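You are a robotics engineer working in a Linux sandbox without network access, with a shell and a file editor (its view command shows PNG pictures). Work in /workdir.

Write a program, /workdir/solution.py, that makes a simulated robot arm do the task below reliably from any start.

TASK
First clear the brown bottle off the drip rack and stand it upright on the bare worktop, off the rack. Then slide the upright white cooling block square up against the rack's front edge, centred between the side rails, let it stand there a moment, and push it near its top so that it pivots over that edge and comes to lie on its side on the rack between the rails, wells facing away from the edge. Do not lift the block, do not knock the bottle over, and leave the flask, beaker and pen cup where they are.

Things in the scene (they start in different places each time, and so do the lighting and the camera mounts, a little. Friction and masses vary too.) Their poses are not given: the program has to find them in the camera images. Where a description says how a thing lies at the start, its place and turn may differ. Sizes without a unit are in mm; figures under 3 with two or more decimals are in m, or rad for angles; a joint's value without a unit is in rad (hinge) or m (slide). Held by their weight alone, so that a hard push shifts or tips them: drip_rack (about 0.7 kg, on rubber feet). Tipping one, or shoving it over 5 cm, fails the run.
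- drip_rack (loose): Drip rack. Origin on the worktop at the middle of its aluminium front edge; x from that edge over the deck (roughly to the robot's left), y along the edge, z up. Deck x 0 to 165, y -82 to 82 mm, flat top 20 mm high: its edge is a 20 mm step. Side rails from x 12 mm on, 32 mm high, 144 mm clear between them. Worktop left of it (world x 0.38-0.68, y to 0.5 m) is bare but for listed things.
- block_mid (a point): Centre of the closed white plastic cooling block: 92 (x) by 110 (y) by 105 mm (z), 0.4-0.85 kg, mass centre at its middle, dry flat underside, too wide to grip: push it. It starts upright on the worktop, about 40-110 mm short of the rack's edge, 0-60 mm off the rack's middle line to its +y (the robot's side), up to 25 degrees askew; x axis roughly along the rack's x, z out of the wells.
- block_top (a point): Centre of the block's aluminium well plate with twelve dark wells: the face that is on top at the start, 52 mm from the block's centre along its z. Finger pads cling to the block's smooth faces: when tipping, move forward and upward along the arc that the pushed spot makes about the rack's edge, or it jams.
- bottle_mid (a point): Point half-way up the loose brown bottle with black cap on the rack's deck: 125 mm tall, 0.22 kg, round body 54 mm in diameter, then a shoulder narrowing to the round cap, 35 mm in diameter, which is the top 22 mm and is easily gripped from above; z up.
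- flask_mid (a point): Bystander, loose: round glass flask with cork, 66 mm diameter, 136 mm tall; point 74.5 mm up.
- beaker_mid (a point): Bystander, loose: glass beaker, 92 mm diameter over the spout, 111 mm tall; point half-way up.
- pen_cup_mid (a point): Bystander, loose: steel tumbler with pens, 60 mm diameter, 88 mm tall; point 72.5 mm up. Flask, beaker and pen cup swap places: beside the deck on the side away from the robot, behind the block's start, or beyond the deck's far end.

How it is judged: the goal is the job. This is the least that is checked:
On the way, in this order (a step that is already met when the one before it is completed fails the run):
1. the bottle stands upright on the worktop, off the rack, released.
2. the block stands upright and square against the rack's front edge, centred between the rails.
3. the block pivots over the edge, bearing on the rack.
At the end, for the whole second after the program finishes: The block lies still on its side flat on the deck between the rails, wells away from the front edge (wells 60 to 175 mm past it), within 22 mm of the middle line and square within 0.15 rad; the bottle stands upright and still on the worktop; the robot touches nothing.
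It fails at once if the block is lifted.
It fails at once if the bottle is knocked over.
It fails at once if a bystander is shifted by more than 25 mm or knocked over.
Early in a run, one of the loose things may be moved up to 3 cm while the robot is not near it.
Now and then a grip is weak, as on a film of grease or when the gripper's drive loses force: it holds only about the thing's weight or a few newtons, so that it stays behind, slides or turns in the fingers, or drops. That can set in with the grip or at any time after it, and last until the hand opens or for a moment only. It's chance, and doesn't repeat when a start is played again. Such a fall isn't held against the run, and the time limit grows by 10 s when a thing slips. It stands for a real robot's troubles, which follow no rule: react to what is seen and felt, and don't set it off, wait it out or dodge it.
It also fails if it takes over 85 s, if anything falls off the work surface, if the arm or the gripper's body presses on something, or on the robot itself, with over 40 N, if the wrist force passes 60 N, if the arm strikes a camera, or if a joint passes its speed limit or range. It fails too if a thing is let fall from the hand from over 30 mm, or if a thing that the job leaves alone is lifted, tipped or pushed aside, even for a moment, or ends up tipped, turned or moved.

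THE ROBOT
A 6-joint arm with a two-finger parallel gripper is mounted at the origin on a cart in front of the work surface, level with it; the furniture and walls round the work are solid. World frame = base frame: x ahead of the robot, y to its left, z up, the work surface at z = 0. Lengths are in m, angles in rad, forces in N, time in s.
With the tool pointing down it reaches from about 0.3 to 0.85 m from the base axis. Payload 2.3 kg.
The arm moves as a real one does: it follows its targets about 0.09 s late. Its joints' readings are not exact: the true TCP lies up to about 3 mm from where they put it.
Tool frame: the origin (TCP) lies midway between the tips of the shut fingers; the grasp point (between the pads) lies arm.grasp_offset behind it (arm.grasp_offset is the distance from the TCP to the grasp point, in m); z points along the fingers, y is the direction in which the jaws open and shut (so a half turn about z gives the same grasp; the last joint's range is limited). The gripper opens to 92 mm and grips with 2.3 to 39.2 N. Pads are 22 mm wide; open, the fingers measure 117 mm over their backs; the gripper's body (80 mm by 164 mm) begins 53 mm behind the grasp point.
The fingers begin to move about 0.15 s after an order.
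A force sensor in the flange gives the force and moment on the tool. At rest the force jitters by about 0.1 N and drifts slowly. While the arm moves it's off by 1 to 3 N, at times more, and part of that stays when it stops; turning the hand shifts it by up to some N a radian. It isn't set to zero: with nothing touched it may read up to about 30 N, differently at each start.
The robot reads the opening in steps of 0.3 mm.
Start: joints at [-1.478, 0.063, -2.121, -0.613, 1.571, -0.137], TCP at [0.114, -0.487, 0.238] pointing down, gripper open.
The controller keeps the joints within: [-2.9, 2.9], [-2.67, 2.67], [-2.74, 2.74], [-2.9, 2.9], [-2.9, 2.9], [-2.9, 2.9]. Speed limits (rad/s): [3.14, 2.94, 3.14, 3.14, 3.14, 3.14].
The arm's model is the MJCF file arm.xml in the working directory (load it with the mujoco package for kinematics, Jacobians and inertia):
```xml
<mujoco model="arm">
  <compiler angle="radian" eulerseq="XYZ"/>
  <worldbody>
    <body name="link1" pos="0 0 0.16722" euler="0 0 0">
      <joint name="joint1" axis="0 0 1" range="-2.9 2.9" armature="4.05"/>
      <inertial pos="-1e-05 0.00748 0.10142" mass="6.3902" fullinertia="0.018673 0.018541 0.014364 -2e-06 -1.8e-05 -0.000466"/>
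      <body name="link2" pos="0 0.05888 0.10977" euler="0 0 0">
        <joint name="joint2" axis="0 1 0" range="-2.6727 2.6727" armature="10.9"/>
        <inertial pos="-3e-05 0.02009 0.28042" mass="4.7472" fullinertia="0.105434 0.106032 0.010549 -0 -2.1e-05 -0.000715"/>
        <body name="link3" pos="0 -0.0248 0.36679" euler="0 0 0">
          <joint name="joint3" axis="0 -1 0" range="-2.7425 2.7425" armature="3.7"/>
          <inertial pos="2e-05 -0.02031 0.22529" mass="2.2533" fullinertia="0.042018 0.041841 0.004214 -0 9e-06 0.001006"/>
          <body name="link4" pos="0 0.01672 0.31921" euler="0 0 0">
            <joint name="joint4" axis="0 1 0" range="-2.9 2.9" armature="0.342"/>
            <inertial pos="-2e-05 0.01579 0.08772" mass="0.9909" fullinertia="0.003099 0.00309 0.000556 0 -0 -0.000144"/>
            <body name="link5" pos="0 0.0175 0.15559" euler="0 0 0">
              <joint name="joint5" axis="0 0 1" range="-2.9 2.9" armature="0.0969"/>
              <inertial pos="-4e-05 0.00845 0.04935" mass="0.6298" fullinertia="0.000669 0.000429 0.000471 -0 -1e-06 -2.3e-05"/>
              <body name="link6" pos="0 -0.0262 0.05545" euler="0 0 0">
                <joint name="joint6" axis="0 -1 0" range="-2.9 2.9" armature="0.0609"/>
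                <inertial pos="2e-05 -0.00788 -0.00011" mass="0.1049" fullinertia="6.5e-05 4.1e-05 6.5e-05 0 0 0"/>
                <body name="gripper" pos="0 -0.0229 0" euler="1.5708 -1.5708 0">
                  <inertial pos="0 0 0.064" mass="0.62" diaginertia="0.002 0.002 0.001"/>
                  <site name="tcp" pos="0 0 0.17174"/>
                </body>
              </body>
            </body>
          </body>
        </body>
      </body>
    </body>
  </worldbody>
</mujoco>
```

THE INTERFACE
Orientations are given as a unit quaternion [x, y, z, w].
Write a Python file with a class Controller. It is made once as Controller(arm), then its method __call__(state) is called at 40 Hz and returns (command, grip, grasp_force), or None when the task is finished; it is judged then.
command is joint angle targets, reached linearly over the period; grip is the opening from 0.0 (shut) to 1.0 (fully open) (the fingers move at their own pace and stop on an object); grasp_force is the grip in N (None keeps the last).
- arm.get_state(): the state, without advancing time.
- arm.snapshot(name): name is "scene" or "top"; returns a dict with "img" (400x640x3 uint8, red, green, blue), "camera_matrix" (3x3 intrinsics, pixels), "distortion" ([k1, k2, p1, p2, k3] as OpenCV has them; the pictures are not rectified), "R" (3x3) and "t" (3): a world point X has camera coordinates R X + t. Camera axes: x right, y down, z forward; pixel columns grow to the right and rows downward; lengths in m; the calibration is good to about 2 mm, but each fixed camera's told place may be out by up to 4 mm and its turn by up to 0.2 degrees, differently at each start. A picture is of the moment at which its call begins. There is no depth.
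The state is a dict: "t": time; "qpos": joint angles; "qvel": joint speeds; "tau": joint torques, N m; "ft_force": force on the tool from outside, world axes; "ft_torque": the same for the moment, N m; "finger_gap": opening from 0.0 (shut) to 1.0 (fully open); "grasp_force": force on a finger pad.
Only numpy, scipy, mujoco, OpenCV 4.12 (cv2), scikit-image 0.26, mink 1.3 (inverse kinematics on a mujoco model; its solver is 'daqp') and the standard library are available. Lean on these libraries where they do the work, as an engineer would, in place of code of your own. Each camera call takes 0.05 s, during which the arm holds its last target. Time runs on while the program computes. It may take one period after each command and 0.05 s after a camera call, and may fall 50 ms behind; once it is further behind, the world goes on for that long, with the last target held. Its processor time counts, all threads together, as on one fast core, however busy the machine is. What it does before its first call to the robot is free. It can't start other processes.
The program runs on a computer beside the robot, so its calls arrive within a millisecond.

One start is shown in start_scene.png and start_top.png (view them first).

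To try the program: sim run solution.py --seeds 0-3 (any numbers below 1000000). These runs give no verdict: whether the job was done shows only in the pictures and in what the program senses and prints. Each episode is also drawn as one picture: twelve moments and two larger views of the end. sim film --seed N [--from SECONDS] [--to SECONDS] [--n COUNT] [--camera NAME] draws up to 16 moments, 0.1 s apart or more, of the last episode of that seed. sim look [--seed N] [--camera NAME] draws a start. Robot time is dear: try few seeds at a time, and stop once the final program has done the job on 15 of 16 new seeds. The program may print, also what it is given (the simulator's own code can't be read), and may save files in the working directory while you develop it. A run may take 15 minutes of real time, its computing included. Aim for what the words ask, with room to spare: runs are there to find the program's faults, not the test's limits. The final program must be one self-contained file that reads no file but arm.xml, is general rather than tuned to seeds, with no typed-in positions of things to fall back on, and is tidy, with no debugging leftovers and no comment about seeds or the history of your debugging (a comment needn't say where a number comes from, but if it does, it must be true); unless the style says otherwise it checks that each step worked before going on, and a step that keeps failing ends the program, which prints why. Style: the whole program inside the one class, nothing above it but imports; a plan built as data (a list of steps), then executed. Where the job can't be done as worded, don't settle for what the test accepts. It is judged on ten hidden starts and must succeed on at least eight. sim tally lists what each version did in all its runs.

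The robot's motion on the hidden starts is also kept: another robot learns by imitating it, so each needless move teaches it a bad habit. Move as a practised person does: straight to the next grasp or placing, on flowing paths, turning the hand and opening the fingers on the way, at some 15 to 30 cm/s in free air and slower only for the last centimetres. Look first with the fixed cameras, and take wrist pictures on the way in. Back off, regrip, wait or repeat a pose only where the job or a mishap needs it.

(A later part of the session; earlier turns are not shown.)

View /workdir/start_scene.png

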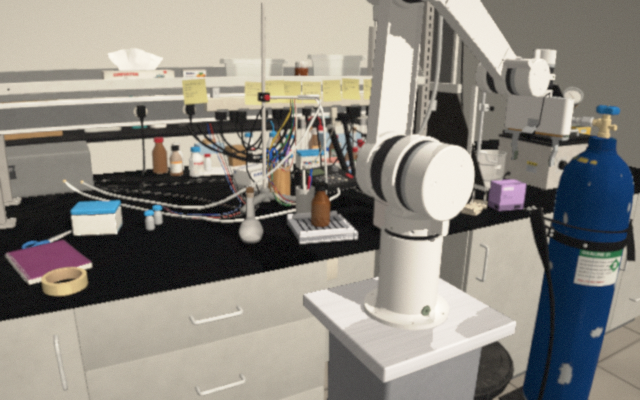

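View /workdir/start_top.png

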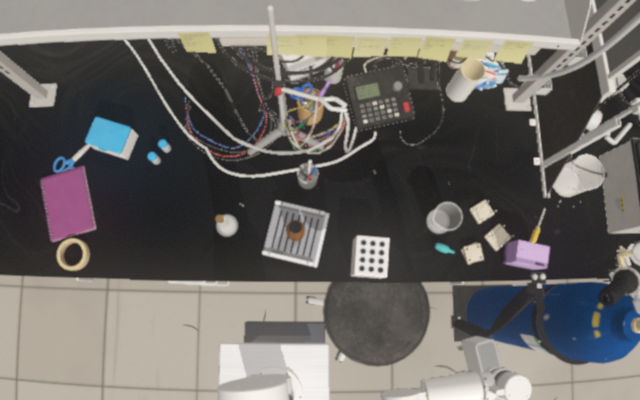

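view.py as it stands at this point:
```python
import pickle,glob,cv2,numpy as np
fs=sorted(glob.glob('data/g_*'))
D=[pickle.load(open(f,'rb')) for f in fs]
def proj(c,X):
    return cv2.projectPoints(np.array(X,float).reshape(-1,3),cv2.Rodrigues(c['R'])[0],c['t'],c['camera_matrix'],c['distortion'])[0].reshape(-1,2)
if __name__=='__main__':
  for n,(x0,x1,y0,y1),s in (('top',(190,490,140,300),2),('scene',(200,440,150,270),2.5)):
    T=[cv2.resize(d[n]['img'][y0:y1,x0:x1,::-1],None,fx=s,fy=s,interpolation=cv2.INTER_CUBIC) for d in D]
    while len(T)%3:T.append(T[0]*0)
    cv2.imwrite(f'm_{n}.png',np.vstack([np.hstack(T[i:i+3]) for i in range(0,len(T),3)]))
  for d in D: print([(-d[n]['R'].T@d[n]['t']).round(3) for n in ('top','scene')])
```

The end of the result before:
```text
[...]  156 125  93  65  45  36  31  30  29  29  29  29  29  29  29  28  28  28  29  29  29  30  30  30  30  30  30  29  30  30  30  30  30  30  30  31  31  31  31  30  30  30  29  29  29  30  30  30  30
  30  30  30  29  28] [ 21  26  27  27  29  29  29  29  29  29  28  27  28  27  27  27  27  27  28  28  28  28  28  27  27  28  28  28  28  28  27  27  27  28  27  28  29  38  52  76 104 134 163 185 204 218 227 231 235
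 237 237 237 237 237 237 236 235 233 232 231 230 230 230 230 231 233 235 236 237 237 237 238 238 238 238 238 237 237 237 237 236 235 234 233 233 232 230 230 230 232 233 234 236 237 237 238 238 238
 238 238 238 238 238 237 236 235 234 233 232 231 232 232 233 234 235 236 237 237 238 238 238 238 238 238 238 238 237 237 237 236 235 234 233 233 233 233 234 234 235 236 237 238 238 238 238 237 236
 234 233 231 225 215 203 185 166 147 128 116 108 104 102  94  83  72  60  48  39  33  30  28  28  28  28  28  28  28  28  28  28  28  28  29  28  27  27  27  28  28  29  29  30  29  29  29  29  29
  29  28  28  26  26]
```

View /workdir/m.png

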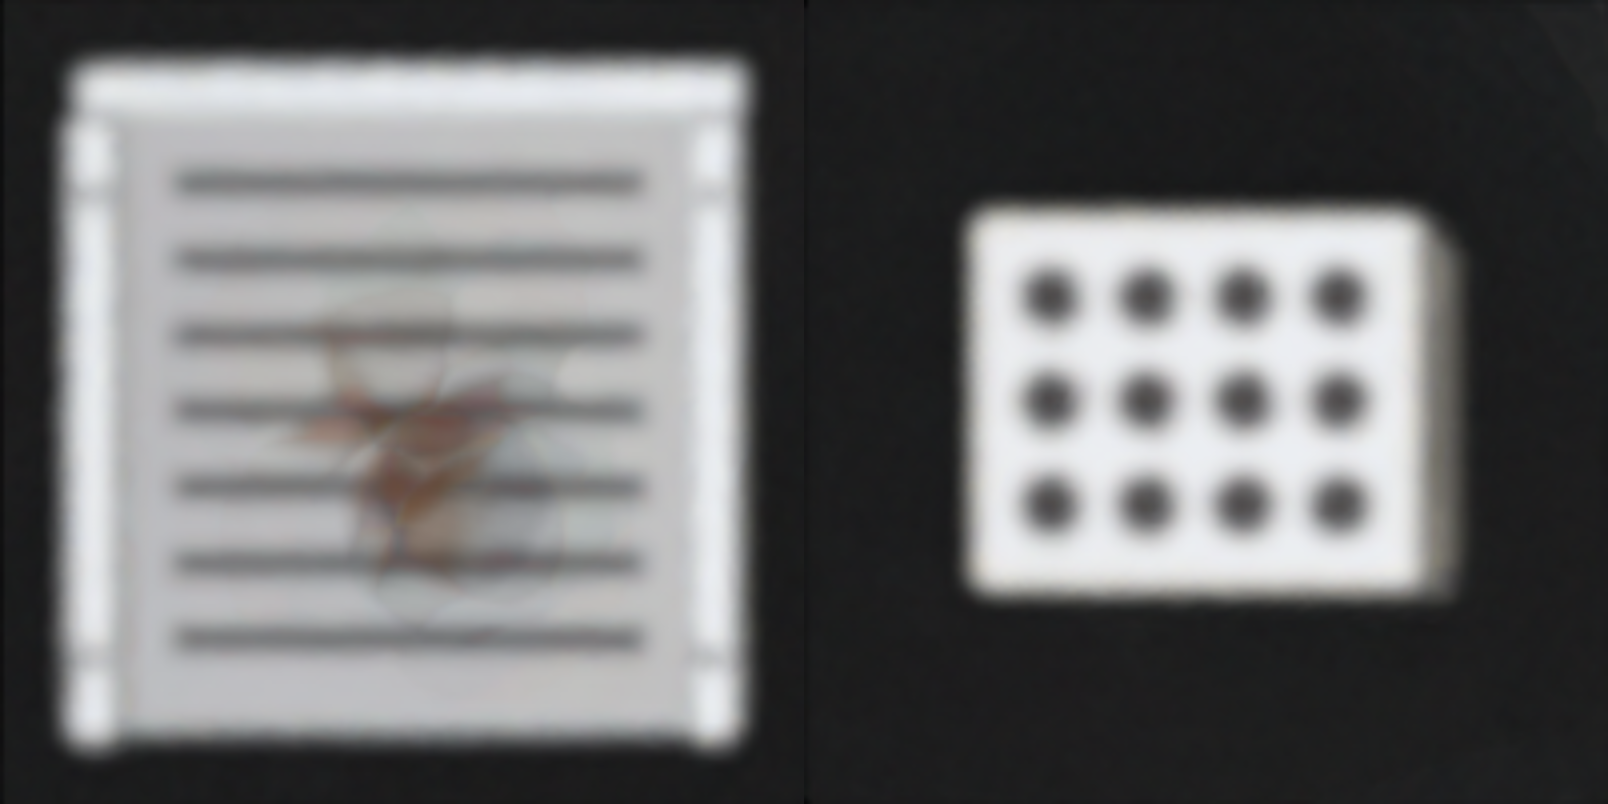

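```bash
cd /workdir; cat > solution.py <<'E'
import cv2
import mink
import mujoco
import numpy as np
from scipy.ndimage import distance_transform_edt, gaussian_filter, map_coordinates
from scipy.optimize import least_squares
from scipy.spatial.transform import Rotation


class Controller:
    """Clears the bottle off the drip rack, slides the block up to the rack and tips it on.

    A flat pose is (x, y, yaw). A hand pose is (x, y, z, yaw, tilt) of the TCP: the jaws
    open across the yaw direction, and tilt points the fingers forward along it.
    Actions are generators that yield one command per control period.
    """

    DT = 0.025
    TRIES = 3

    # The things, in m.
    DECK_LENGTH, DECK_HALF_WIDTH, DECK_Z, RAIL_Z = 0.165, 0.082, 0.020, 0.032
    BLOCK_X, BLOCK_Y, BLOCK_Z = 0.092, 0.110, 0.105
    BOTTLE_RADIUS, BOTTLE_Z, CAP_RADIUS = 0.027, 0.125, 0.0175
    WORK_AREA = (0.33, 0.72, -0.45, 0.55)
    BARE_AREA = (0.38, 0.68, 0.50)

    # The hand.
    JAW_SPAN, PAD_HALF_WIDTH, WRIST_LENGTH = 0.092, 0.011, 0.195
    MIN_WRIST_RADIUS = 0.378

    # Motion.
    FAST, CARRY, PUSH, CREEP = 0.28, 0.20, 0.06, 0.03
    ACCELERATION = 0.7
    TURN_RADIUS = 0.17
    TRAVEL_Z = 0.20
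    GRASP_Z = 0.105
    GRIP_FORCE = 20.0
    STANDOFF = 0.018
    SIDE_PUSH_Z, REAR_PUSH_Z, TIP_Z, PUSH_TILT = 0.064, 0.040, 0.082, 0.45
    FORCE_LIMIT = 22.0

    PIXEL = 0.0025

    class Failed(Exception):
        """A step did not work; the message says why."""

    def __init__(self, arm):
        self.arm = arm
        model = mujoco.MjModel.from_xml_path("arm.xml")
        self.joints = mink.Configuration(model)
        self.tcp_task = mink.FrameTask("tcp", "site", position_cost=1.0, orientation_cost=0.2)
        self.joint_limits = [mink.ConfigurationLimit(model, min_distance_from_limits=0.015)]
        self.measured = mujoco.MjData(model)
        self.model = model
        self.rack_pattern = self.draw_rack()
        self.wells_pattern = self.draw_wells()
        self.linear = ((np.arange(256) / 255.0) ** 2.2).astype(np.float32)
        self.undistort = None
        self.rack = self.block = self.bottle = None

        self.state = arm.get_state()
        self.joints.update(self.state["qpos"])
        self.hand = self.measured_hand()
        self.speed = 0.0
        self.grip = 1.0

        # Each step: name, action, check, and the step to go back to if it fails.
        self.plan = [
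            ("survey", self.survey, None, "survey"),
            ("pick bottle", self.pick_bottle, self.check_held, "pick bottle"),
            ("place bottle", self.place_bottle, None, "pick bottle"),
            ("centre block", self.centre_block, None, "centre block"),
            ("slide block", self.slide_block, None, "centre block"),
            ("tip block", self.tip_block, None, "centre block"),
        ]
        self.commands = self.execute()

    def __call__(self, state):
        self.state = state
        return next(self.commands, None)

    def execute(self):
        names = [step[0] for step in self.plan]
        failures = dict.fromkeys(names, 0)
        index = 0
        while index < len(self.plan):
            name, action, check, fallback = self.plan[index]
            try:
                yield from action()
                if check:
                    check()
                index += 1
            except self.Failed as why:
                failures[name] += 1
                print(f"{self.state['t']:.1f} s, {name}: {why}")
                if failures[name] == self.TRIES:
                    print(f"Giving up: '{name}' failed {self.TRIES} times.")
                    return
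                index = names.index(fallback)
        print("Done.")

    # ------------------------------------------------------------------ the bottle

    def survey(self):
        self.look()
        self.find_rack()
        self.find_block()
        self.find_bottle()
        yield self.command()

    def pick_bottle(self):
        self.grip = 0.85
        yaw = np.arctan2(self.bottle[1], self.bottle[0])
        above = np.array([*self.bottle[:2], self.TRAVEL_Z, yaw, 0.0])
        way = above - self.hand
        distance = np.linalg.norm(way[:2])
        if distance > 0.2:
            yield from self.move([(above - way * 0.13 / distance, self.FAST)], end_speed=0.2)
            self.look()
            self.find_rack()
            self.find_bottle()
        self.spot = self.choose_spot()
        above[:2] = self.bottle[:2]
        grasp = self.at_height(above, self.bottle[2] + self.GRASP_Z)
        yield from self.move([(above, self.FAST), (grasp, 0.12)], blend=0.04)
        self.grip = 0.0
        yield from self.wait_for_fingers()

    def check_held(self):
        if not self.holding():
            raise self.Failed("the cap is not between the fingers")

    def holding(self):
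        return abs(self.state["finger_gap"] * self.JAW_SPAN - 2 * self.CAP_RADIUS) < 0.007

    def place_bottle(self):
        carry_z = self.GRASP_Z + self.RAIL_Z + 0.016
        yaw = np.arctan2(self.spot[1], self.spot[0])
        above = np.array([*self.spot, carry_z, yaw, 0.0])
        yield from self.move([(self.at_height(self.hand, carry_z), 0.12), (above, self.CARRY),
                              (self.at_height(above, self.GRASP_Z + 0.008), 0.12)],
                             blend=0.02, end_speed=self.CREEP)
        free = self.state["ft_force"][2]
        yield from self.move([(self.at_height(above, self.GRASP_Z - 0.003), 0.02)],
                             until=lambda: self.state["ft_force"][2] - free > 2.5)
        self.grip = 0.75
        yield from self.wait_for_fingers()
        self.bottle = np.array([*self.spot, 0.0])
        self.look()
        self.find_rack()
        self.find_block()

    def choose_spot(self):
        """The nearest place on the bare worktop left of the rack with a clear way to it."""
        x_min, x_max, y_max = self.BARE_AREA
        step = 0.004
        xs = np.arange(x_min - 0.04, x_max + 0.08, step)
        ys = np.arange(self.rack[1] - 0.02, y_max + 0.08, step)
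        shade = self.view(self.grey, np.zeros(3), 0.0, xs, ys) ** (1 / 2.2)
        cells = np.stack(np.meshgrid(xs, ys, indexing="ij"), axis=-1)
        off_rack = self.distance_to_rack(cells)
        worktop = cv2.medianBlur(np.uint8(255 * np.where(off_rack < 0.01, np.median(shade), shade)), 61) / 255
        things = np.uint8((shade > worktop + 0.09) & (off_rack > 0.012))
        things = cv2.morphologyEx(things, cv2.MORPH_OPEN, np.ones((3, 3), np.uint8))
        room = distance_transform_edt(things == 0) * step - self.BOTTLE_RADIUS

        margin = self.BOTTLE_RADIUS
        allowed = ((off_rack > margin + 0.035) & (self.to_local(self.rack, cells)[..., 0] > self.DECK_LENGTH)
                   & (cells[..., 0] > x_min + margin) & (cells[..., 0] < x_max - margin)
                   & (cells[..., 1] < y_max - margin))
        spots = cells[::2, ::2][allowed[::2, ::2]]
        start = self.bottle[:2]
        ways = start + np.linspace(0.4, 1, 12)[:, None, None] * (spots - start)
        indices = np.moveaxis((ways - cells[0, 0]) / step, -1, 0)
        clearance = map_coordinates(room, indices, order=1, mode="nearest").min(axis=0)
        best = np.argmax(np.minimum(clearance, 0.045) - 0.1 * np.linalg.norm(spots - start, axis=1))
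        if clearance[best] < 0.012:
            raise self.Failed("no free place for the bottle")
        return spots[best]

    def distance_to_rack(self, points):
        half = np.array([self.DECK_LENGTH / 2, self.DECK_HALF_WIDTH])
        outside = np.abs(self.to_local(self.rack, points) - [half[0], 0]) - half
        return np.linalg.norm(np.maximum(outside, 0), axis=-1)

    # ------------------------------------------------------------------ the block

    def berth(self, short=0.0):
        """The block's pose when square and centred, this far short of the rack's edge."""
        return self.compose(self.rack, (-self.BLOCK_X / 2 - short, 0, 0))

    def push_effort(self, start, end, side):
        """Share of its grip that a two-finger push needs between two poses of the block.

        Up to 1, the pads do not slip and both stay loaded, so the block follows the hand.
        """
        pad_friction, finger_lever, friction_radius = 0.7, 0.035, 0.065
        turn = end[..., 2] - start[..., 2]
        heading = start[..., 2] + turn / 2 - side * np.pi / 2
        dx, dy = end[..., 0] - start[..., 0], end[..., 1] - start[..., 1]
        ahead = np.maximum(dx * np.cos(heading) + dy * np.sin(heading), 1e-6)
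        across = dy * np.cos(heading) - dx * np.sin(heading)
        depth = (self.BLOCK_Y if side else self.BLOCK_X) / 2
        lever = (friction_radius ** 2 * turn + depth * across) / ahead
        return np.maximum(np.abs(across / ahead) / pad_friction, np.abs(lever) / finger_lever)

    def staging_pose(self):
        """Where a push from the side should leave the block; None if none is needed."""
        start = self.relative(self.rack, self.block)
        goal = self.relative(self.rack, self.berth())
        direct = self.push_effort(start, goal, side=False)
        if direct < 0.9:
            return None
        grid = np.meshgrid(start[0] + np.linspace(-0.03, 0.03, 21), np.linspace(-0.015, 0.04, 23),
                           np.linspace(-0.44, 0.44, 23))
        poses = np.stack(grid, axis=-1).reshape(-1, 3)
        nose = (poses[:, 0] + self.BLOCK_X / 2 * np.cos(poses[:, 2])
                + self.BLOCK_Y / 2 * np.abs(np.sin(poses[:, 2])))
        poses = poses[nose < -0.012]
        efforts = np.hypot(self.push_effort(start, poses, side=True), self.push_effort(poses, goal, side=False))
        best = np.argmin(efforts)
        return self.compose(self.rack, poses[best]) if efforts[best] < direct else None

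    def pushing_hand(self, block, side, gap=0.0, z=None):
        """The hand pose with the fingers this gap from the block's rear or near side face."""
        tilt = 0.0 if side else self.PUSH_TILT
        depth = (self.BLOCK_Y if side else self.BLOCK_X) / 2
        back = depth + gap + self.PAD_HALF_WIDTH * np.cos(tilt)
        x, y, yaw = self.compose(block, (0, back, -np.pi / 2) if side else (-back, 0, 0))
        return np.array([x, y, z or (self.SIDE_PUSH_Z if side else self.REAR_PUSH_Z), yaw, tilt])

    def arc(self, start, end, count=10):
        """Flat poses along the steady turn from one pose to another."""
        x, y, turn = self.relative(start, end)
        shares = np.linspace(0, 1, count + 1)[1:]
        chords = ((x + 1j * y) * shares * np.sinc(shares * turn / 2 / np.pi) / np.sinc(turn / 2 / np.pi)
                  * np.exp(0.5j * turn * (shares - 1)))
        return [self.compose(start, (c.real, c.imag, s * turn)) for c, s in zip(chords, shares)]

    def way_over(self, target):
        """Waypoints up, over the things on the worktop and down to a hand pose."""
        return [(self.at_height(self.hand, self.TRAVEL_Z), self.FAST),
                (self.at_height(target, self.TRAVEL_Z - 0.03), self.FAST), (target, 0.2)]

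    def centre_block(self):
        staging = self.staging_pose()
        self.beside_block = staging is not None
        if staging is None:
            return
        self.grip = 0.6
        route = self.way_over(self.pushing_hand(self.block, True, self.STANDOFF))
        route += [(self.pushing_hand(pose, True), self.PUSH) for pose in [self.block] + self.arc(self.block, staging)]
        yield from self.move(route, blend=0.04)
        self.block = staging

    def slide_block(self):
        self.grip = 0.8
        behind = self.pushing_hand(self.block, False, self.STANDOFF)
        if self.beside_block:
            beside = self.pushing_hand(self.block, True, self.STANDOFF)
            corner = (beside + behind) / 2
            corner[:2] = self.compose(self.block, (-0.072, 0.080, 0))[:2]
            route = [(beside, 0.1), (corner, self.FAST), (behind, self.FAST)]
        else:
            route = self.way_over(behind)
        yield from self.move(route, blend=0.04)
        self.look()
        self.find_block()
        poses = [self.block] + self.arc(self.block, self.berth(0.014))
        yield from self.move([(self.pushing_hand(pose, False), self.PUSH) for pose in poses], end_speed=self.CREEP)
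        self.look()
        self.find_block()
        touch = self.relative(self.block, self.seen_hand[[0, 1, 3]])
        touch[0] += 0.04 * abs(np.sin(touch[2]))
        touch[2] = 0.0
        self.touch = touch
        x, y, yaw = self.compose(self.berth(-0.001), touch)
        yield from self.move([(np.array([x, y, self.REAR_PUSH_Z, yaw, self.PUSH_TILT]), self.CREEP)])
        self.contact = self.hand.copy()
        yield from self.pause(0.15)
        self.look()
        self.find_block()
        self.find_rack()

    def tip_block(self):
        forward = np.array([np.cos(self.rack[2]), np.sin(self.rack[2]), 0, 0, 0])
        up = np.array([0, 0, 1.0, 0, 0])
        start = self.at_height(self.contact, self.TIP_Z)
        yield from self.move([(self.contact - 0.008 * forward, 0.06), (start - 0.008 * forward, 0.08),
                              (start - 0.003 * forward, self.CREEP)], blend=0.006)
        rise = self.TIP_Z + self.PAD_HALF_WIDTH * np.sin(self.PUSH_TILT) - self.DECK_Z
        angles = np.linspace(0, np.radians(75), 26)
        ahead = self.BLOCK_X * (1 - np.cos(angles)) + rise * np.sin(angles)
        above = self.BLOCK_X * np.sin(angles) + rise * (np.cos(angles) - 1)
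        route = [(start + a * forward + b * up, self.PUSH) for a, b in zip(ahead, above)]
        end = route[-1][0]
        route += [(end + 0.05 * up, 0.15), (end + 0.08 * up - 0.1 * forward, self.FAST)]
        yield from self.move(route)
        yield from self.pause(0.2)
        self.look()

    # ------------------------------------------------------------------ seeing

    def look(self):
        self.state = self.arm.get_state()
        self.seen_hand = self.measured_hand()
        self.load_picture(self.arm.snapshot("top"))

    def load_picture(self, shot):
        """Keeps an undistorted grey and a 'brown' image of it, both in linear light."""
        matrix = shot["camera_matrix"]
        if self.undistort is None:
            self.undistort = cv2.initUndistortRectifyMap(matrix, shot["distortion"], None, matrix,
                                                         shot["img"].shape[1::-1], cv2.CV_32FC1)
        red, green, blue = cv2.split(cv2.remap(cv2.LUT(shot["img"], self.linear), *self.undistort, cv2.INTER_LINEAR))
        self.grey = (red + green + blue) / 3
        white = self.grey[::4, ::4] > 0.4
        warmth = np.median(red[::4, ::4][white] / (blue[::4, ::4][white] + 1e-3))
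        self.brown = np.clip((red / warmth - blue) / (red + blue + 0.1), 0, 0.4)
        self.projection = matrix @ np.column_stack([shot["R"], shot["t"]])
        self.camera = -shot["R"].T @ shot["t"]

    def view(self, image, pose, z, xs, ys):
        """The image resampled on a level grid (rows xs, columns ys) in the frame of a pose."""
        c, s = np.cos(pose[2]), np.sin(pose[2])
        step = xs[1] - xs[0]
        x, y, _ = self.compose(pose, (xs[0], ys[0], 0))
        plane = np.array([[-s * step, c * step, x], [c * step, s * step, y], [0, 0, z], [0, 0, 1]])
        return cv2.warpPerspective(image, self.projection @ plane, (len(ys), len(xs)),
                                   flags=cv2.INTER_LINEAR | cv2.WARP_INVERSE_MAP)

    def draw(self, x_range, y_range, shade):
        """A pattern (xs, ys, image): shade(x, y) as blurred as the camera sees it."""
        fine = 5
        xs, ys = (np.arange(low, high + 1e-6, self.PIXEL / fine) for low, high in (x_range, y_range))
        image = cv2.GaussianBlur(np.float32(shade(xs[:, None], ys[None, :])), (0, 0), fine)
        return xs[::fine], ys[::fine], np.ascontiguousarray(image[::fine, ::fine])

    def draw_rack(self):
        def shade(x, y):
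            deck = (x > 0) & (x < self.DECK_LENGTH) & (abs(y) < self.DECK_HALF_WIDTH)
            frame = deck & ((x < 0.012) | (abs(y) > 0.072))
            slots = (abs((x - 0.028 + 0.0095) % 0.019 - 0.0095) < 0.002) & (abs(x - 0.085) < 0.06) & (abs(y) < 0.059)
            return 0.6 * (deck & ~slots) + 0.4 * frame
        return self.draw((-0.010, 0.175), (-0.0925, 0.0925), shade)

    def draw_wells(self):
        def shade(x, y):
            to_x = np.min([abs(x - at) for at in (-0.026, 0, 0.026)], axis=0)
            to_y = np.min([abs(y - at) for at in (-0.036, -0.012, 0.012, 0.036)], axis=0)
            return np.hypot(to_x, to_y) > 0.0075
        return self.draw((-0.04, 0.04), (-0.05, 0.05), shade)

    def draw_bottle(self, place):
        """The brown of a bottle standing at a place, as seen in the plane of its cap's top."""
        top = place[2] + self.BOTTLE_Z
        lean = (self.camera[:2] - place[:2]) / (self.camera[2] - top)

        def shade(x, y):
            body = np.any([np.hypot(x - lean[0] * depth, y - lean[1] * depth)
                           < self.BOTTLE_RADIUS * (1 - depth / self.camera[2]) for depth in (0.045, 0.065)], axis=0)
            cap = np.any([np.hypot(x - lean[0] * depth, y - lean[1] * depth) < self.CAP_RADIUS
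                          for depth in (0.0, 0.011, 0.022)], axis=0)
            return body & ~cap
        return self.draw((-0.045, 0.045), (-0.045, 0.045), shade)

    def search(self, image, pattern, z, centre, reach, turns=(0.0,)):
        """The pose near a centre pose where a pattern correlates best, and its score."""
        xs, ys, template = pattern
        wide_xs, wide_ys = (np.arange(v[0] - reach, v[-1] + reach, self.PIXEL) for v in (xs, ys))
        found = []
        for turn in turns:
            frame = centre + np.array([0, 0, turn])
            scores = cv2.matchTemplate(self.view(image, frame, z, wide_xs, wide_ys), template, cv2.TM_CCOEFF_NORMED)
            _, score, _, (column, row) = cv2.minMaxLoc(scores)
            found.append((self.compose(frame, (row * self.PIXEL - reach, column * self.PIXEL - reach, 0)), score))
        return max(found, key=lambda entry: entry[1])

    def refine(self, image, pattern, z, pose, turn=True):
        """Sub-pixel fit of a pattern that makes light of parts hidden by other things."""
        xs, ys, template = pattern
        flat = template.ravel()

        def seen(p):
            return self.view(image, self.compose(pose, (p[0], p[1], p[2] * turn)), z, xs, ys)

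        def jacobian(p):
            along_x, along_y = np.gradient(seen(p), self.PIXEL)
            about_z = (xs[:, None] * along_y - ys[None, :] * along_x) * turn
            return np.column_stack([along_x.ravel(), along_y.ravel(), about_z.ravel(), -flat, -np.ones_like(flat)])

        gain, bias = np.polyfit(flat, seen(np.zeros(3)).ravel(), 1)
        p = least_squares(lambda p: seen(p).ravel() - p[3] * flat - p[4], [0, 0, 0, gain, bias], jacobian,
                          loss="soft_l1", f_scale=0.08 * abs(gain) + 1e-6, x_scale=[0.002, 0.002, 0.04, 0.3, 0.3],
                          max_nfev=8).x
        return self.compose(pose, (p[0], p[1], p[2] * turn))

    def locate(self, name, pattern, z, last, reach, turns, least_score):
        pose, score = self.search(self.grey, pattern, z, last, reach, turns)
        self.score = score
        if score < least_score:
            raise self.Failed(f"cannot see the {name}")
        return self.refine(self.grey, pattern, z, pose)

    def find_rack(self):
        if self.rack is None:
            x_min, x_max, y_min, y_max = self.WORK_AREA
            area = np.array([(x_min + x_max) / 2, (y_min + y_max) / 2, np.pi / 2]), 0.25, np.arange(-0.48, 0.5, 0.06)
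        else:
            area = self.rack, 0.04, (-0.06, 0.0, 0.06)
        self.rack = self.locate("rack", self.rack_pattern, self.DECK_Z, *area, 0.4)

    def find_block(self):
        if self.block is None:
            area = self.berth(0.075), 0.12, np.arange(-0.64, 0.65, 0.08)
        else:
            area = self.block, 0.04, np.arange(-0.32, 0.33, 0.08)
        self.block = self.locate("block's wells", self.wells_pattern, self.BLOCK_Z, *area, 0.5)

    def find_bottle(self):
        place = self.compose(self.rack, (self.DECK_LENGTH / 2, 0, 0))
        place[2] = self.DECK_Z
        top = place[2] + self.BOTTLE_Z
        pose, score = self.search(self.brown, self.draw_bottle(place), top, place * [1, 1, 0], 0.09)
        self.score = score
        if score < 0.5:
            raise self.Failed("cannot see the bottle")
        place[:2] = pose[:2]
        place[:2] = self.refine(self.brown, self.draw_bottle(place), top, pose, turn=False)[:2]
        self.bottle = place

    # ------------------------------------------------------------------ moving

    def move(self, route, blend=0.02, end_speed=0.0, until=None):
        """Follows (hand pose, speed) waypoints with rounded corners; True if 'until' stopped it."""
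        rest_force = self.state["ft_force"].copy()
        for pose, speed in zip(*self.trajectory(route, blend, end_speed)):
            if until and until():
                self.speed = 0.0
                return True
            if np.linalg.norm(self.state["ft_force"] - rest_force) > self.FORCE_LIMIT:
                self.speed = 0.0
                raise self.Failed("the hand met too much resistance")
            self.hand, self.speed = pose, speed
            yield self.command()
        return False

    def trajectory(self, route, blend, end_speed):
        """Hand poses and speeds, one per period, within the speed and acceleration limits."""
        scale = np.array([1, 1, 1, self.TURN_RADIUS, self.TURN_RADIUS])
        corners, speeds = [self.hand * scale], []
        for pose, speed in route:
            if np.linalg.norm(pose * scale - corners[-1]) > 1e-4:
                corners.append(pose * scale)
                speeds.append(speed)
        if not speeds:
            return [], []
        legs = np.diff(corners, axis=0)
        lengths = np.linalg.norm(legs, axis=1)
        cuts = np.minimum(blend, 0.45 * lengths)
        enter = corners[:-1] + legs * (cuts / lengths)[:, None]
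        leave = corners[1:] - legs * (cuts / lengths)[:, None]
        enter[0], leave[-1] = corners[0], corners[-1]
        points, limits = [corners[0][None]], [[self.speed]]
        for i, speed in enumerate(speeds):
            count = 2 + int(lengths[i] / 0.002)
            points.append(np.linspace(enter[i], leave[i], count + 1)[1:])
            limits.append(np.full(count, speed))
            if i + 1 < len(speeds):
                count = 2 + int((cuts[i] + cuts[i + 1]) / 0.002)
                u = np.linspace(0, 1, count + 1)[1:, None]
                points.append((1 - u) ** 2 * leave[i] + 2 * u * (1 - u) * corners[i + 1] + u ** 2 * enter[i + 1])
                limits.append(np.linspace(speed, speeds[i + 1], count))
        points, limits = np.vstack(points), np.concatenate(limits)

        steps = np.linalg.norm(np.diff(points, axis=0), axis=1)
        along = np.concatenate([[0], np.cumsum(steps)])
        bend = np.linalg.norm(np.diff(np.diff(points, axis=0) / steps[:, None], axis=0), axis=1) / steps[1:]
        limits[1:-1] = np.minimum(limits[1:-1], np.sqrt(self.ACCELERATION / (bend + 1e-6)))
        limits[-1] = min(limits[-1], end_speed)
        gained = 2 * self.ACCELERATION * along
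        squared = np.minimum(np.minimum.accumulate(limits ** 2 - gained) + gained,
                             np.minimum.accumulate((limits ** 2 + gained)[::-1])[::-1] - gained)
        profile = np.sqrt(np.maximum(squared, 0))
        times = np.concatenate([[0], np.cumsum(2 * steps / (profile[1:] + profile[:-1]))])
        ticks = np.linspace(0, times[-1], int(np.ceil(times[-1] / self.DT)) + 1)[1:]
        poses = np.column_stack([np.interp(ticks, times, column) for column in points.T]) / scale
        return poses, np.interp(ticks, times, profile)

    def command(self):
        """Joint targets for the wanted hand pose, leaning the hand where the elbow cannot fold further."""
        position, yaw, tilt = self.hand[:3], self.hand[3], self.hand[4]
        turn = Rotation.from_euler("ZYX", [yaw, -tilt, np.pi])
        wrist = (position - turn.apply([0, 0, self.WRIST_LENGTH]))[:2]
        radius = np.linalg.norm(wrist)
        lean = max(0.0, self.MIN_WRIST_RADIUS - radius) / self.WRIST_LENGTH
        turn = Rotation.from_rotvec(np.array([-wrist[1], wrist[0], 0]) / radius * lean) * turn
        self.tcp_task.set_target(mink.SE3.from_rotation_and_translation(mink.SO3.from_matrix(turn.as_matrix()), position))
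        for _ in range(2):
            velocity = mink.solve_ik(self.joints, [self.tcp_task], self.DT, "daqp", damping=1e-6, limits=self.joint_limits)
            self.joints.integrate_inplace(velocity, self.DT)
        return self.joints.q, self.grip, self.GRIP_FORCE

    def pause(self, seconds):
        for _ in range(round(seconds / self.DT)):
            yield self.command()

    def wait_for_fingers(self):
        yield from self.pause(0.25)
        gaps = []
        while len(gaps) < 4 or (abs(gaps[-1] - gaps[-4]) > 0.005 and len(gaps) < 80):
            yield self.command()
            gaps.append(self.state["finger_gap"])

    def measured_hand(self):
        self.measured.qpos[:] = self.state["qpos"]
        mujoco.mj_kinematics(self.model, self.measured)
        site = self.measured.site("tcp")
        yaw, pitch, _ = Rotation.from_matrix(site.xmat.reshape(3, 3)).as_euler("ZYX")
        return np.array([*site.xpos, yaw, -pitch])

    # ------------------------------------------------------------------ geometry

    @staticmethod
    def at_height(hand, z):
        return np.array([hand[0], hand[1], z, hand[3], hand[4]])

    @staticmethod
    def compose(frame, pose):
        c, s = np.cos(frame[2]), np.sin(frame[2])
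        return frame + np.array([c * pose[0] - s * pose[1], s * pose[0] + c * pose[1], pose[2]])

    @staticmethod
    def to_local(frame, points):
        c, s = np.cos(frame[2]), np.sin(frame[2])
        return (points - frame[:2]) @ np.array([[c, -s], [s, c]])

    def relative(self, frame, pose):
        return np.array([*self.to_local(frame, pose[:2]), pose[2] - frame[2]])
E
cat > t3.py <<'E'
from view import *
import time
from solution import Controller
np.set_printoptions(precision=3,suppress=True,linewidth=200)
cv2.setNumThreads(1)
class A:
    def __init__(s,d): s.d=d
    def get_state(s): return s.d['state']
    def snapshot(s,n): return s.d[n]
T=[]
for d in D:
    c=Controller(A(d));ts=[time.perf_counter()];sc=[]
    for f in (c.look,c.find_rack,c.find_block,c.find_bottle): f();ts.append(time.perf_counter());sc.append(getattr(c,'score',0))
    a=np.r_[c.rack,c.block,c.bottle];c.load_picture(d['top2']);ts.append(time.perf_counter())
    for f in (c.find_rack,c.find_block,c.find_bottle,c.choose_spot): sp=f();ts.append(time.perf_counter())
    st=c.staging_pose();rel=c.relative(c.rack,c.block);g=c.relative(c.rack,c.berth())
    print(c.rack,rel,c.to_local(c.rack,c.bottle[:2]),np.array(sc[1:]).round(2),'rep',np.abs(np.r_[c.rack,c.block,c.bottle]-a).max().round(4),(np.diff(ts)*1e3).astype(int))
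    print('      direct %.2f'%c.push_effort(rel,g,False),*(() if st is None else (c.relative(c.rack,st),c.push_effort(c.block,st,True).round(2),c.push_effort(st,c.berth(),False).round(2))))
    s=4;x0,y0=180,150;im=cv2.resize(d['top']['img'][y0:290,x0:410,::-1],None,fx=s,fy=s,interpolation=cv2.INTER_CUBIC)
    def poly(P,col): cv2.polylines(im,[np.int32(((proj(d['top'],P)-[x0,y0]+.5)*s-.5)*16)],True,col,1,cv2.LINE_AA,4)
    def rect(p,xa,xb,w,z): return [[*c.compose(p,(x,y,0))[:2],z] for x,y in((xa,-w),(xb,-w),(xb,w),(xa,w))]
    an=np.linspace(0,6.28,30)
    def circ(p,r,z): return np.c_[p[0]+r*np.cos(an),p[1]+r*np.sin(an),0*an+z]
    poly(rect(c.rack,0,.165,.082,.02),(0,0,255));poly(rect(c.block,-.046,.046,.055,.105),(0,0,255));poly(circ(c.bottle,.0175,.145),(0,255,0));poly(circ(sp,.027,0),(0,255,255))
    T.append(im)
cv2.imwrite('m.png',np.vstack([np.hstack(T[i:i+2]) for i in range(0,6,2)]))
cv2.imwrite('m2.png',np.vstack([np.hstack(T[i:i+2]) for i in range(6,14,2)]))
E
OMP_NUM_THREADS=1 OPENBLAS_NUM_THREADS=1 python t3.py
```

View /workdir/m2.png

```text
[0.525 0.01  1.768] [-0.137  0.026 -0.074] [ 0.091 -0.031] [0.85 0.98 0.92] rep 0.0003 [ 6 37  8  5  4  7  6  5  2]
      direct 0.36
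[ 0.518 -0.139  1.686] [-0.143  0.004 -0.261] [ 0.086 -0.081] [0.86 0.95 1.  ] rep 0.0049 [13 32  8  3  4  6  6  3  3]
      direct 0.44
[ 0.524 -0.037  1.299] [-0.12   0.044 -0.382] [ 0.081 -0.015] [0.76 0.95 0.89] rep 0.0005 [12 31  8  5  5  6  5  4  2]
      direct 0.52
[ 0.484 -0.075  1.569] [-0.15   0.026 -0.292] [0.119 0.027] [0.88 0.95 1.  ] rep 0.0848 [12 30  8  3  5  6  5  5  2]
      direct 0.20
[ 0.522 -0.035  1.775] [-0.136  0.026 -0.069] [0.096 0.033] [0.86 0.98 0.93] rep 0.0004 [12 31  8  4  5  7  5  5  2]
      direct 0.35
[0.471 0.008 1.289] [-0.119  0.023 -0.279] [0.059 0.016] [0.86 0.96 0.92] rep 0.0007 [13 32  8  4  4  7  5  4  2]
      direct 0.23
[ 0.496 -0.102  1.455] [-0.097  0.039 -0.143] [ 0.108 -0.005] [0.84 0.99 0.92] rep 0.0013 [11 31  8  4  4  6  6  4  2]
      direct 0.93 [-0.103  0.005 -0.08 ] 0.12 0.11
[0.533 0.    1.377] [-0.138  0.054  0.276] [ 0.044 -0.079] [0.84 0.94 0.92] rep 0.0769 [ 9 31  8  5  3  5  5  3  2]
      direct 1.43 [-0.117 -0.012  0.16 ] 0.13 0.14
[ 0.516 -0.034  1.67 ] [-0.114  0.056  0.365] [ 0.062 -0.005] [0.85 0.94 0.91] rep 0.0025 [ 8 32  9  5  4  6  5  5  2]
      direct 2.34 [-0.087 -0.008  0.12 ] 0.23 0.19
[0.459 0.003 1.578] [-0.143  0.008 -0.341] [0.113 0.013] [0.87 0.95 0.92] rep 0.0028 [13 31  8  5  4  7  5  4  2]
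      direct 0.54
[ 0.529 -0.05   1.328] [-0.125  0.008  0.296] [ 0.116 -0.018] [0.81 0.94 0.93] rep 0.0002 [11 31  8  4  4  6  5  5  2]
      direct 0.80
[ 0.494 -0.06   1.345] [-0.135  0.015 -0.329] [0.101 0.023] [0.87 0.99 0.93] rep 0.0001 [12 34  9  5  4  6  6  5  2]
      direct 0.44
[ 0.488 -0.055  1.693] [-0.126  0.031 -0.106] [ 0.083 -0.001] [0.87 0.96 0.91] rep 0.0006 [12 32  9  5  4  6  6  5  2]
      direct 0.48
[ 0.506 -0.041  1.264] [-0.147  0.056 -0.315] [ 0.063 -0.053] [0.81 0.99 1.  ] rep 0.005 [13 33  8  3  4  6  5  3  2]
      direct 0.52
```

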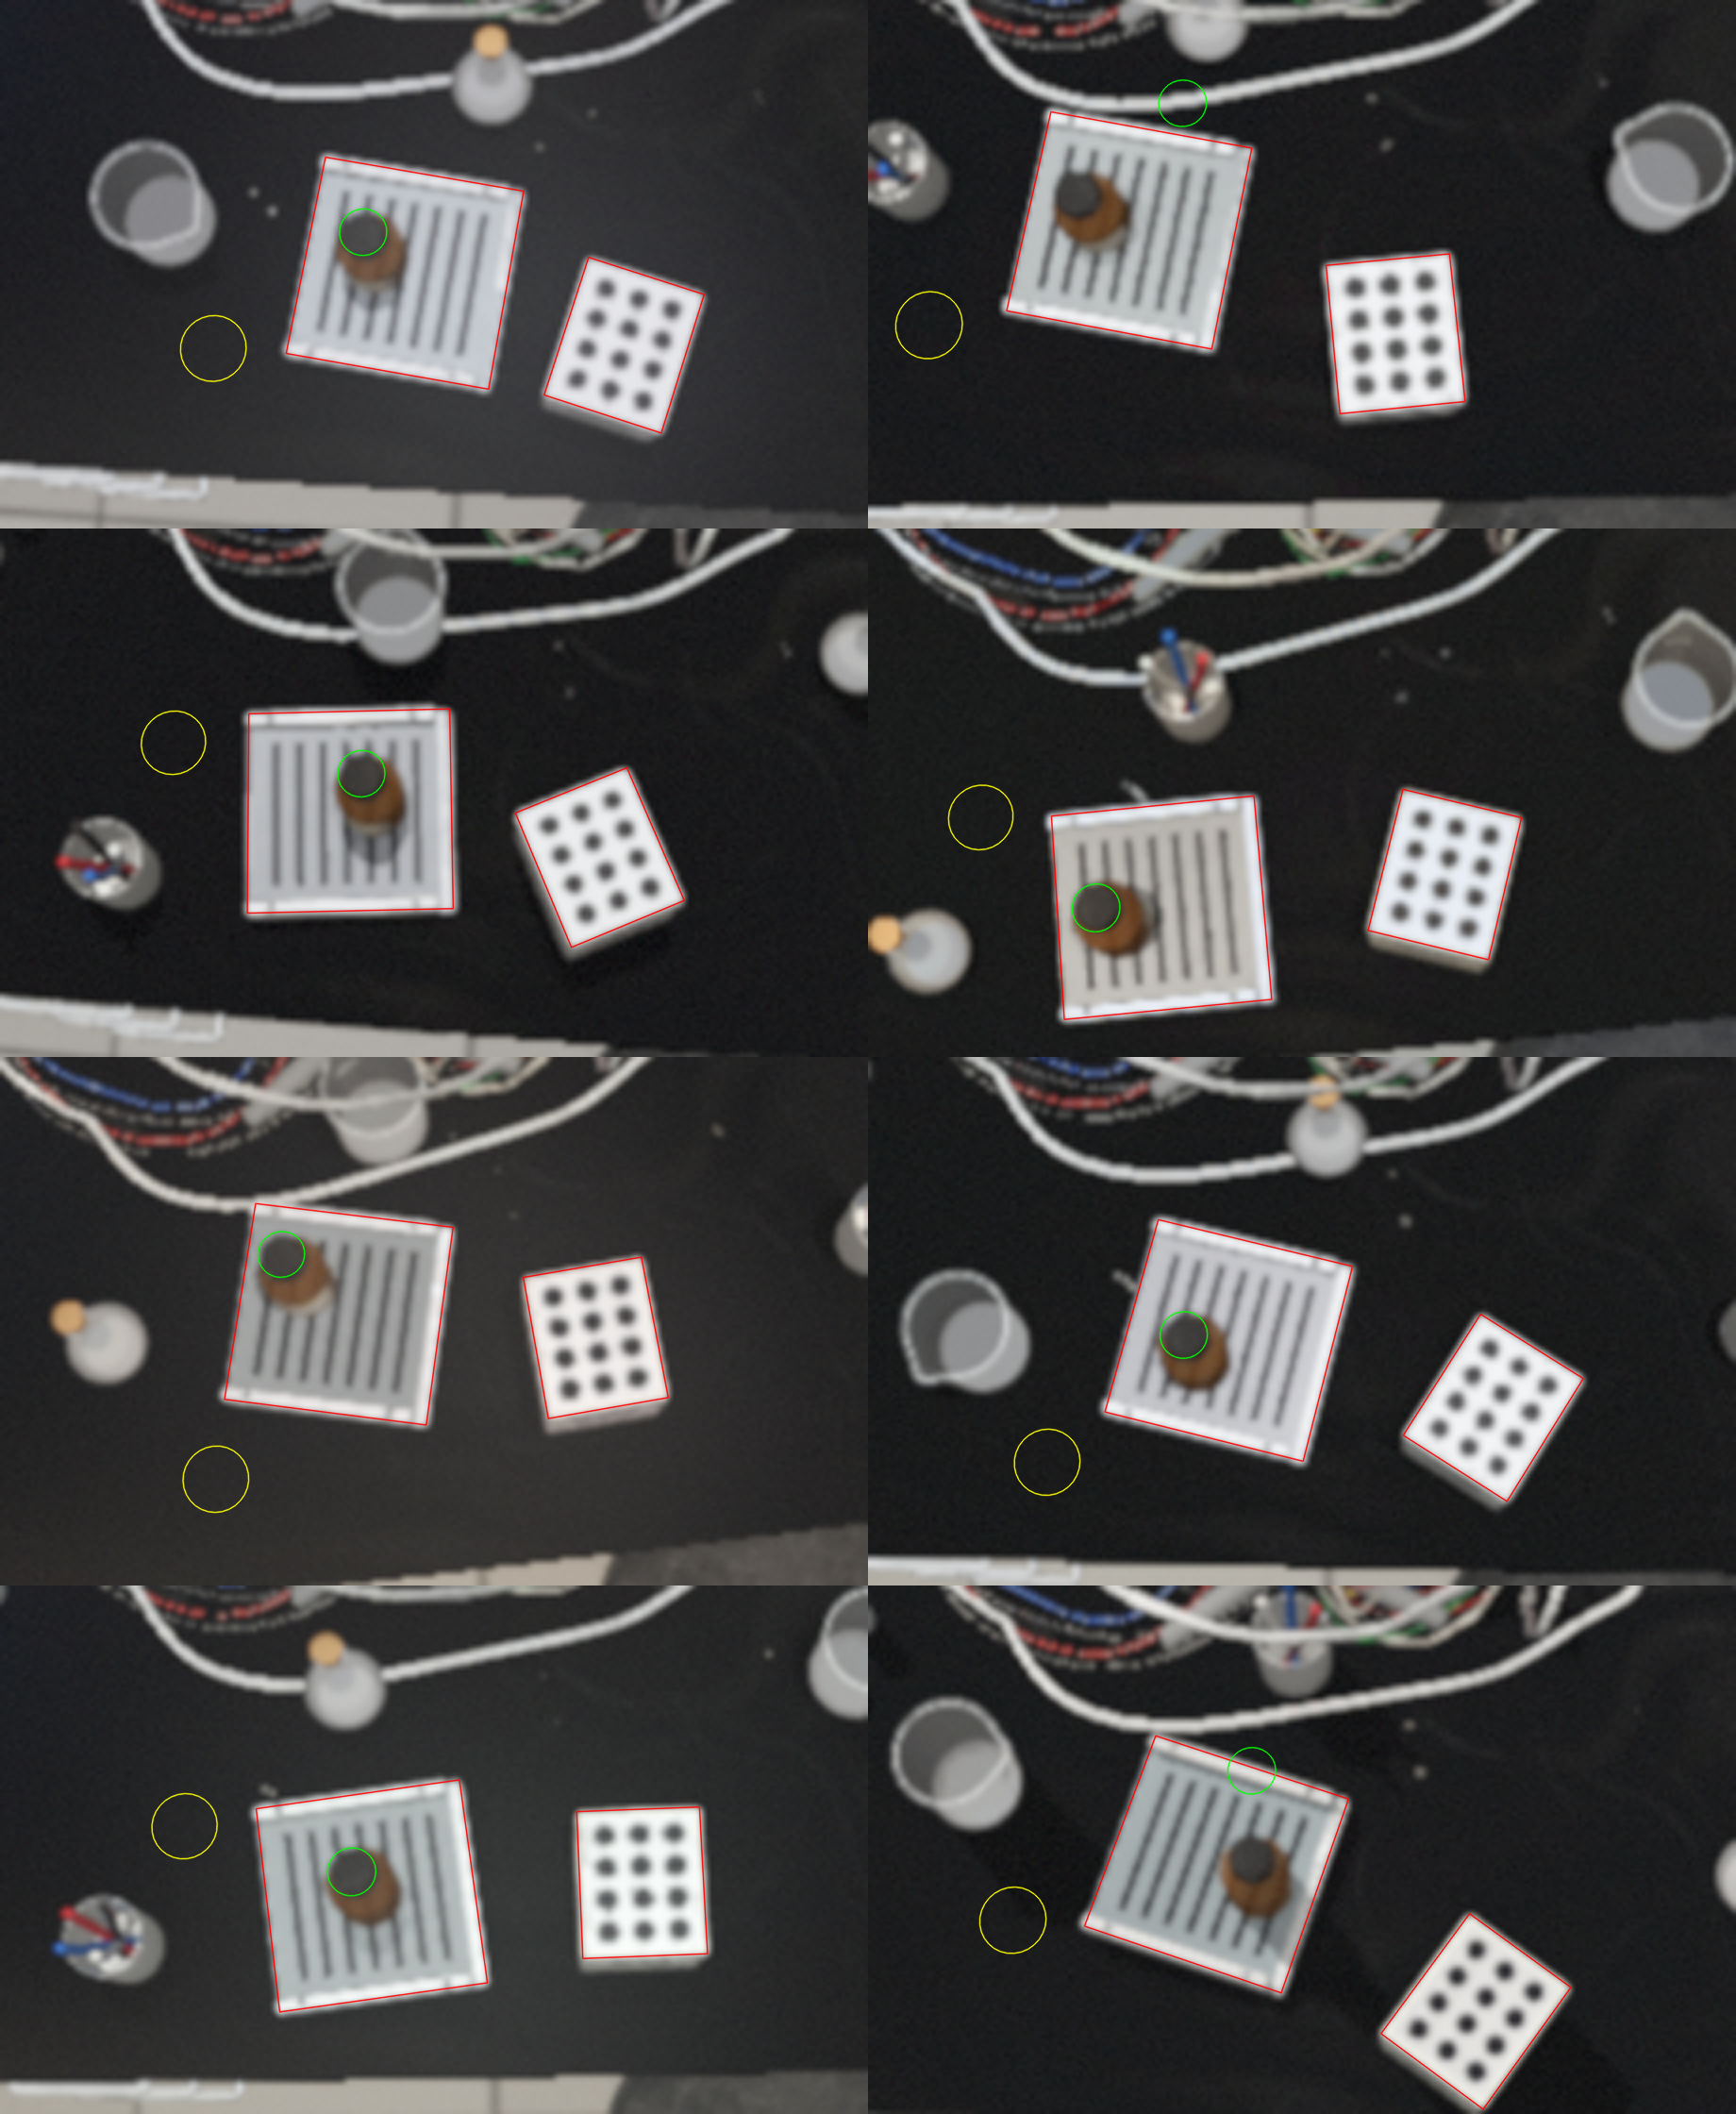

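```bash
cd /workdir; sed -i 's/(red + blue + 0.1), 0, 0.4)/(red + blue + 0.1), -0.1, 0.4)/' solution.py; OMP_NUM_THREADS=1 OPENBLAS_NUM_THREADS=1 python t3.py | grep rep
cat > dbg_tail.py <<'E'


import pickle, time, os
np.set_printoptions(precision=4,suppress=True,linewidth=200)
Base = Controller
class Controller(Base):
    def __init__(s, arm):
        s.log=[];s.shots=[];s.name='data/r_%d.pkl'%time.time_ns()
        super().__init__(arm)
    def load_picture(s, shot):
        s.shots.append((s.state['t'],shot,s.seen_hand.copy(),s.rack,s.block,s.bottle)); super().load_picture(shot)
    def find_block(s,*a,**k):
        try: return super().find_block(*a,**k)
        finally:
            if s.block is not None: print('  t=%.2f block'%s.state['t'],s.relative(s.rack,s.block),'hand',s.relative(s.block,s.seen_hand[[0,1,3]]),'%.2f'%getattr(s,'score',0))
    def find_rack(s,*a,**k):
        r=super().find_rack(*a,**k);print('  t=%.2f rack'%s.state['t'],s.rack,'%.2f'%getattr(s,'score',0));return r
    def find_bottle(s,*a,**k):
        r=super().find_bottle(*a,**k);print('  t=%.2f bottle'%s.state['t'],s.bottle,'%.2f'%getattr(s,'score',0));return r
    def __call__(s,st):
        r=super().__call__(st)
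        s.log.append(np.r_[st['t'],s.hand,s.measured_hand(),st['ft_force'],st['ft_torque'],st['finger_gap'],st['grasp_force'],st['qpos']])
        if r is None:
            print(s.name);pickle.dump((np.array(s.log),s.shots),open(s.name,'wb'))
        return r
E
cat solution.py dbg_tail.py > dbg.py; sim run dbg.py --seeds 0-0
```

```text
[0.525 0.01  1.768] [-0.137  0.026 -0.074] [ 0.09 -0.03] [0.85 0.98 0.88] rep 0.0003 [ 5 30  7  4  2  5  5  4  2]
[ 0.518 -0.139  1.686] [-0.143  0.004 -0.261] [ 0.071 -0.013] [0.86 0.95 0.9 ] rep 0.002 [ 4 27  7  4  2  5  5  4  2]
[ 0.524 -0.037  1.299] [-0.12   0.044 -0.382] [ 0.081 -0.014] [0.76 0.95 0.88] rep 0.0005 [ 5 28  7  4  2  6  5  4  2]
[ 0.484 -0.075  1.569] [-0.15   0.026 -0.292] [0.118 0.028] [0.88 0.95 0.89] rep 0.0002 [ 5 27  7  4  3  6  5  4  2]
[ 0.522 -0.035  1.775] [-0.136  0.026 -0.069] [0.096 0.033] [0.86 0.98 0.93] rep 0.0004 [ 4 27  8  4  2  6  5  4  2]
[0.471 0.008 1.289] [-0.119  0.023 -0.279] [0.059 0.016] [0.86 0.96 0.92] rep 0.0007 [ 7 28  7  4  4  6  5  4  2]
[ 0.496 -0.102  1.455] [-0.097  0.039 -0.143] [ 0.108 -0.004] [0.84 0.99 0.9 ] rep 0.0013 [10 28  7  4  4  5  5  4  2]
[0.533 0.    1.377] [-0.138  0.054  0.276] [ 0.107 -0.001] [0.84 0.94 0.91] rep 0.0021 [11 28  7  4  4  5  5  4  2]
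[ 0.516 -0.034  1.67 ] [-0.114  0.056  0.365] [ 0.062 -0.004] [0.85 0.94 0.91] rep 0.0025 [10 27  7  4  4  5  5  4  2]
[0.459 0.003 1.578] [-0.143  0.008 -0.341] [0.113 0.013] [0.87 0.95 0.92] rep 0.0028 [11 28  7  4  4  7  5  4  2]
[ 0.529 -0.05   1.328] [-0.125  0.008  0.296] [ 0.115 -0.018] [0.81 0.94 0.9 ] rep 0.0001 [11 28  7  4  4  6  5  4  2]
[ 0.494 -0.06   1.345] [-0.135  0.015 -0.329] [0.1   0.024] [0.87 0.99 0.92] rep 0.0001 [11 30  8  4  4  5  5  5  2]
[ 0.488 -0.055  1.693] [-0.126  0.031 -0.106] [0.083 0.001] [0.87 0.96 0.91] rep 0.0006 [11 28  7  4  4  5  5  4  2]
[ 0.506 -0.041  1.264] [-0.147  0.056 -0.315] [0.042 0.009] [0.81 0.99 0.89] rep 0.0002 [12 30  8  4  4  6  5  4  2]
seed 0: ran (17.57 s)
  peaks (forces smoothed over 0.04 s; joint_speed as a share of its limit): {'wrist_N': 18.41, 'joint_speed': 0.42}
  printed:
      t=0.00 rack [ 0.5177 -0.1389  1.6839] 0.86
      t=0.00 block [-0.1425  0.0039 -0.2591] hand [-0.2637  0.3817 -2.7658] 0.95
      t=0.00 bottle [ 0.5228 -0.067   0.02  ] 0.90
      t=2.02 rack [ 0.5176 -0.1385  1.6805] 0.68
      t=2.02 bottle [ 0.523  -0.0669  0.02  ] 0.90
      t=6.75 rack [ 0.518  -0.1389  1.6809] 0.79
      t=6.75 block [-0.1425  0.0038 -0.2561] hand [ 0.3415  0.1692 -1.2296] 0.99
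      t=10.10 block [-0.1425  0.0038 -0.2561] hand [-0.0729  0.0016 -0.0038] 0.99
      t=12.07 block [-0.1425  0.0038 -0.2561] hand [0.0226 0.0022 0.2444] 0.38
    12.1 s, slide block: cannot see the block's wells
      t=14.22 block [-0.1425  0.0038 -0.2561] hand [-0.0741  0.0019 -0.0051] 0.34
    14.2 s, slide block: cannot see the block's wells
      t=16.23 block [-0.1425  0.0038 -0.2561] hand [-0.0721  0.0021 -0.0038] 0.34
    16.2 s, slide block: cannot see the block's wells
    Giving up: 'slide block' failed 3 times.
    data/r_1799223329779513163.pkl
seed 0 drawn, picture: /workdir/pics/film_15_0.png
1 run
```

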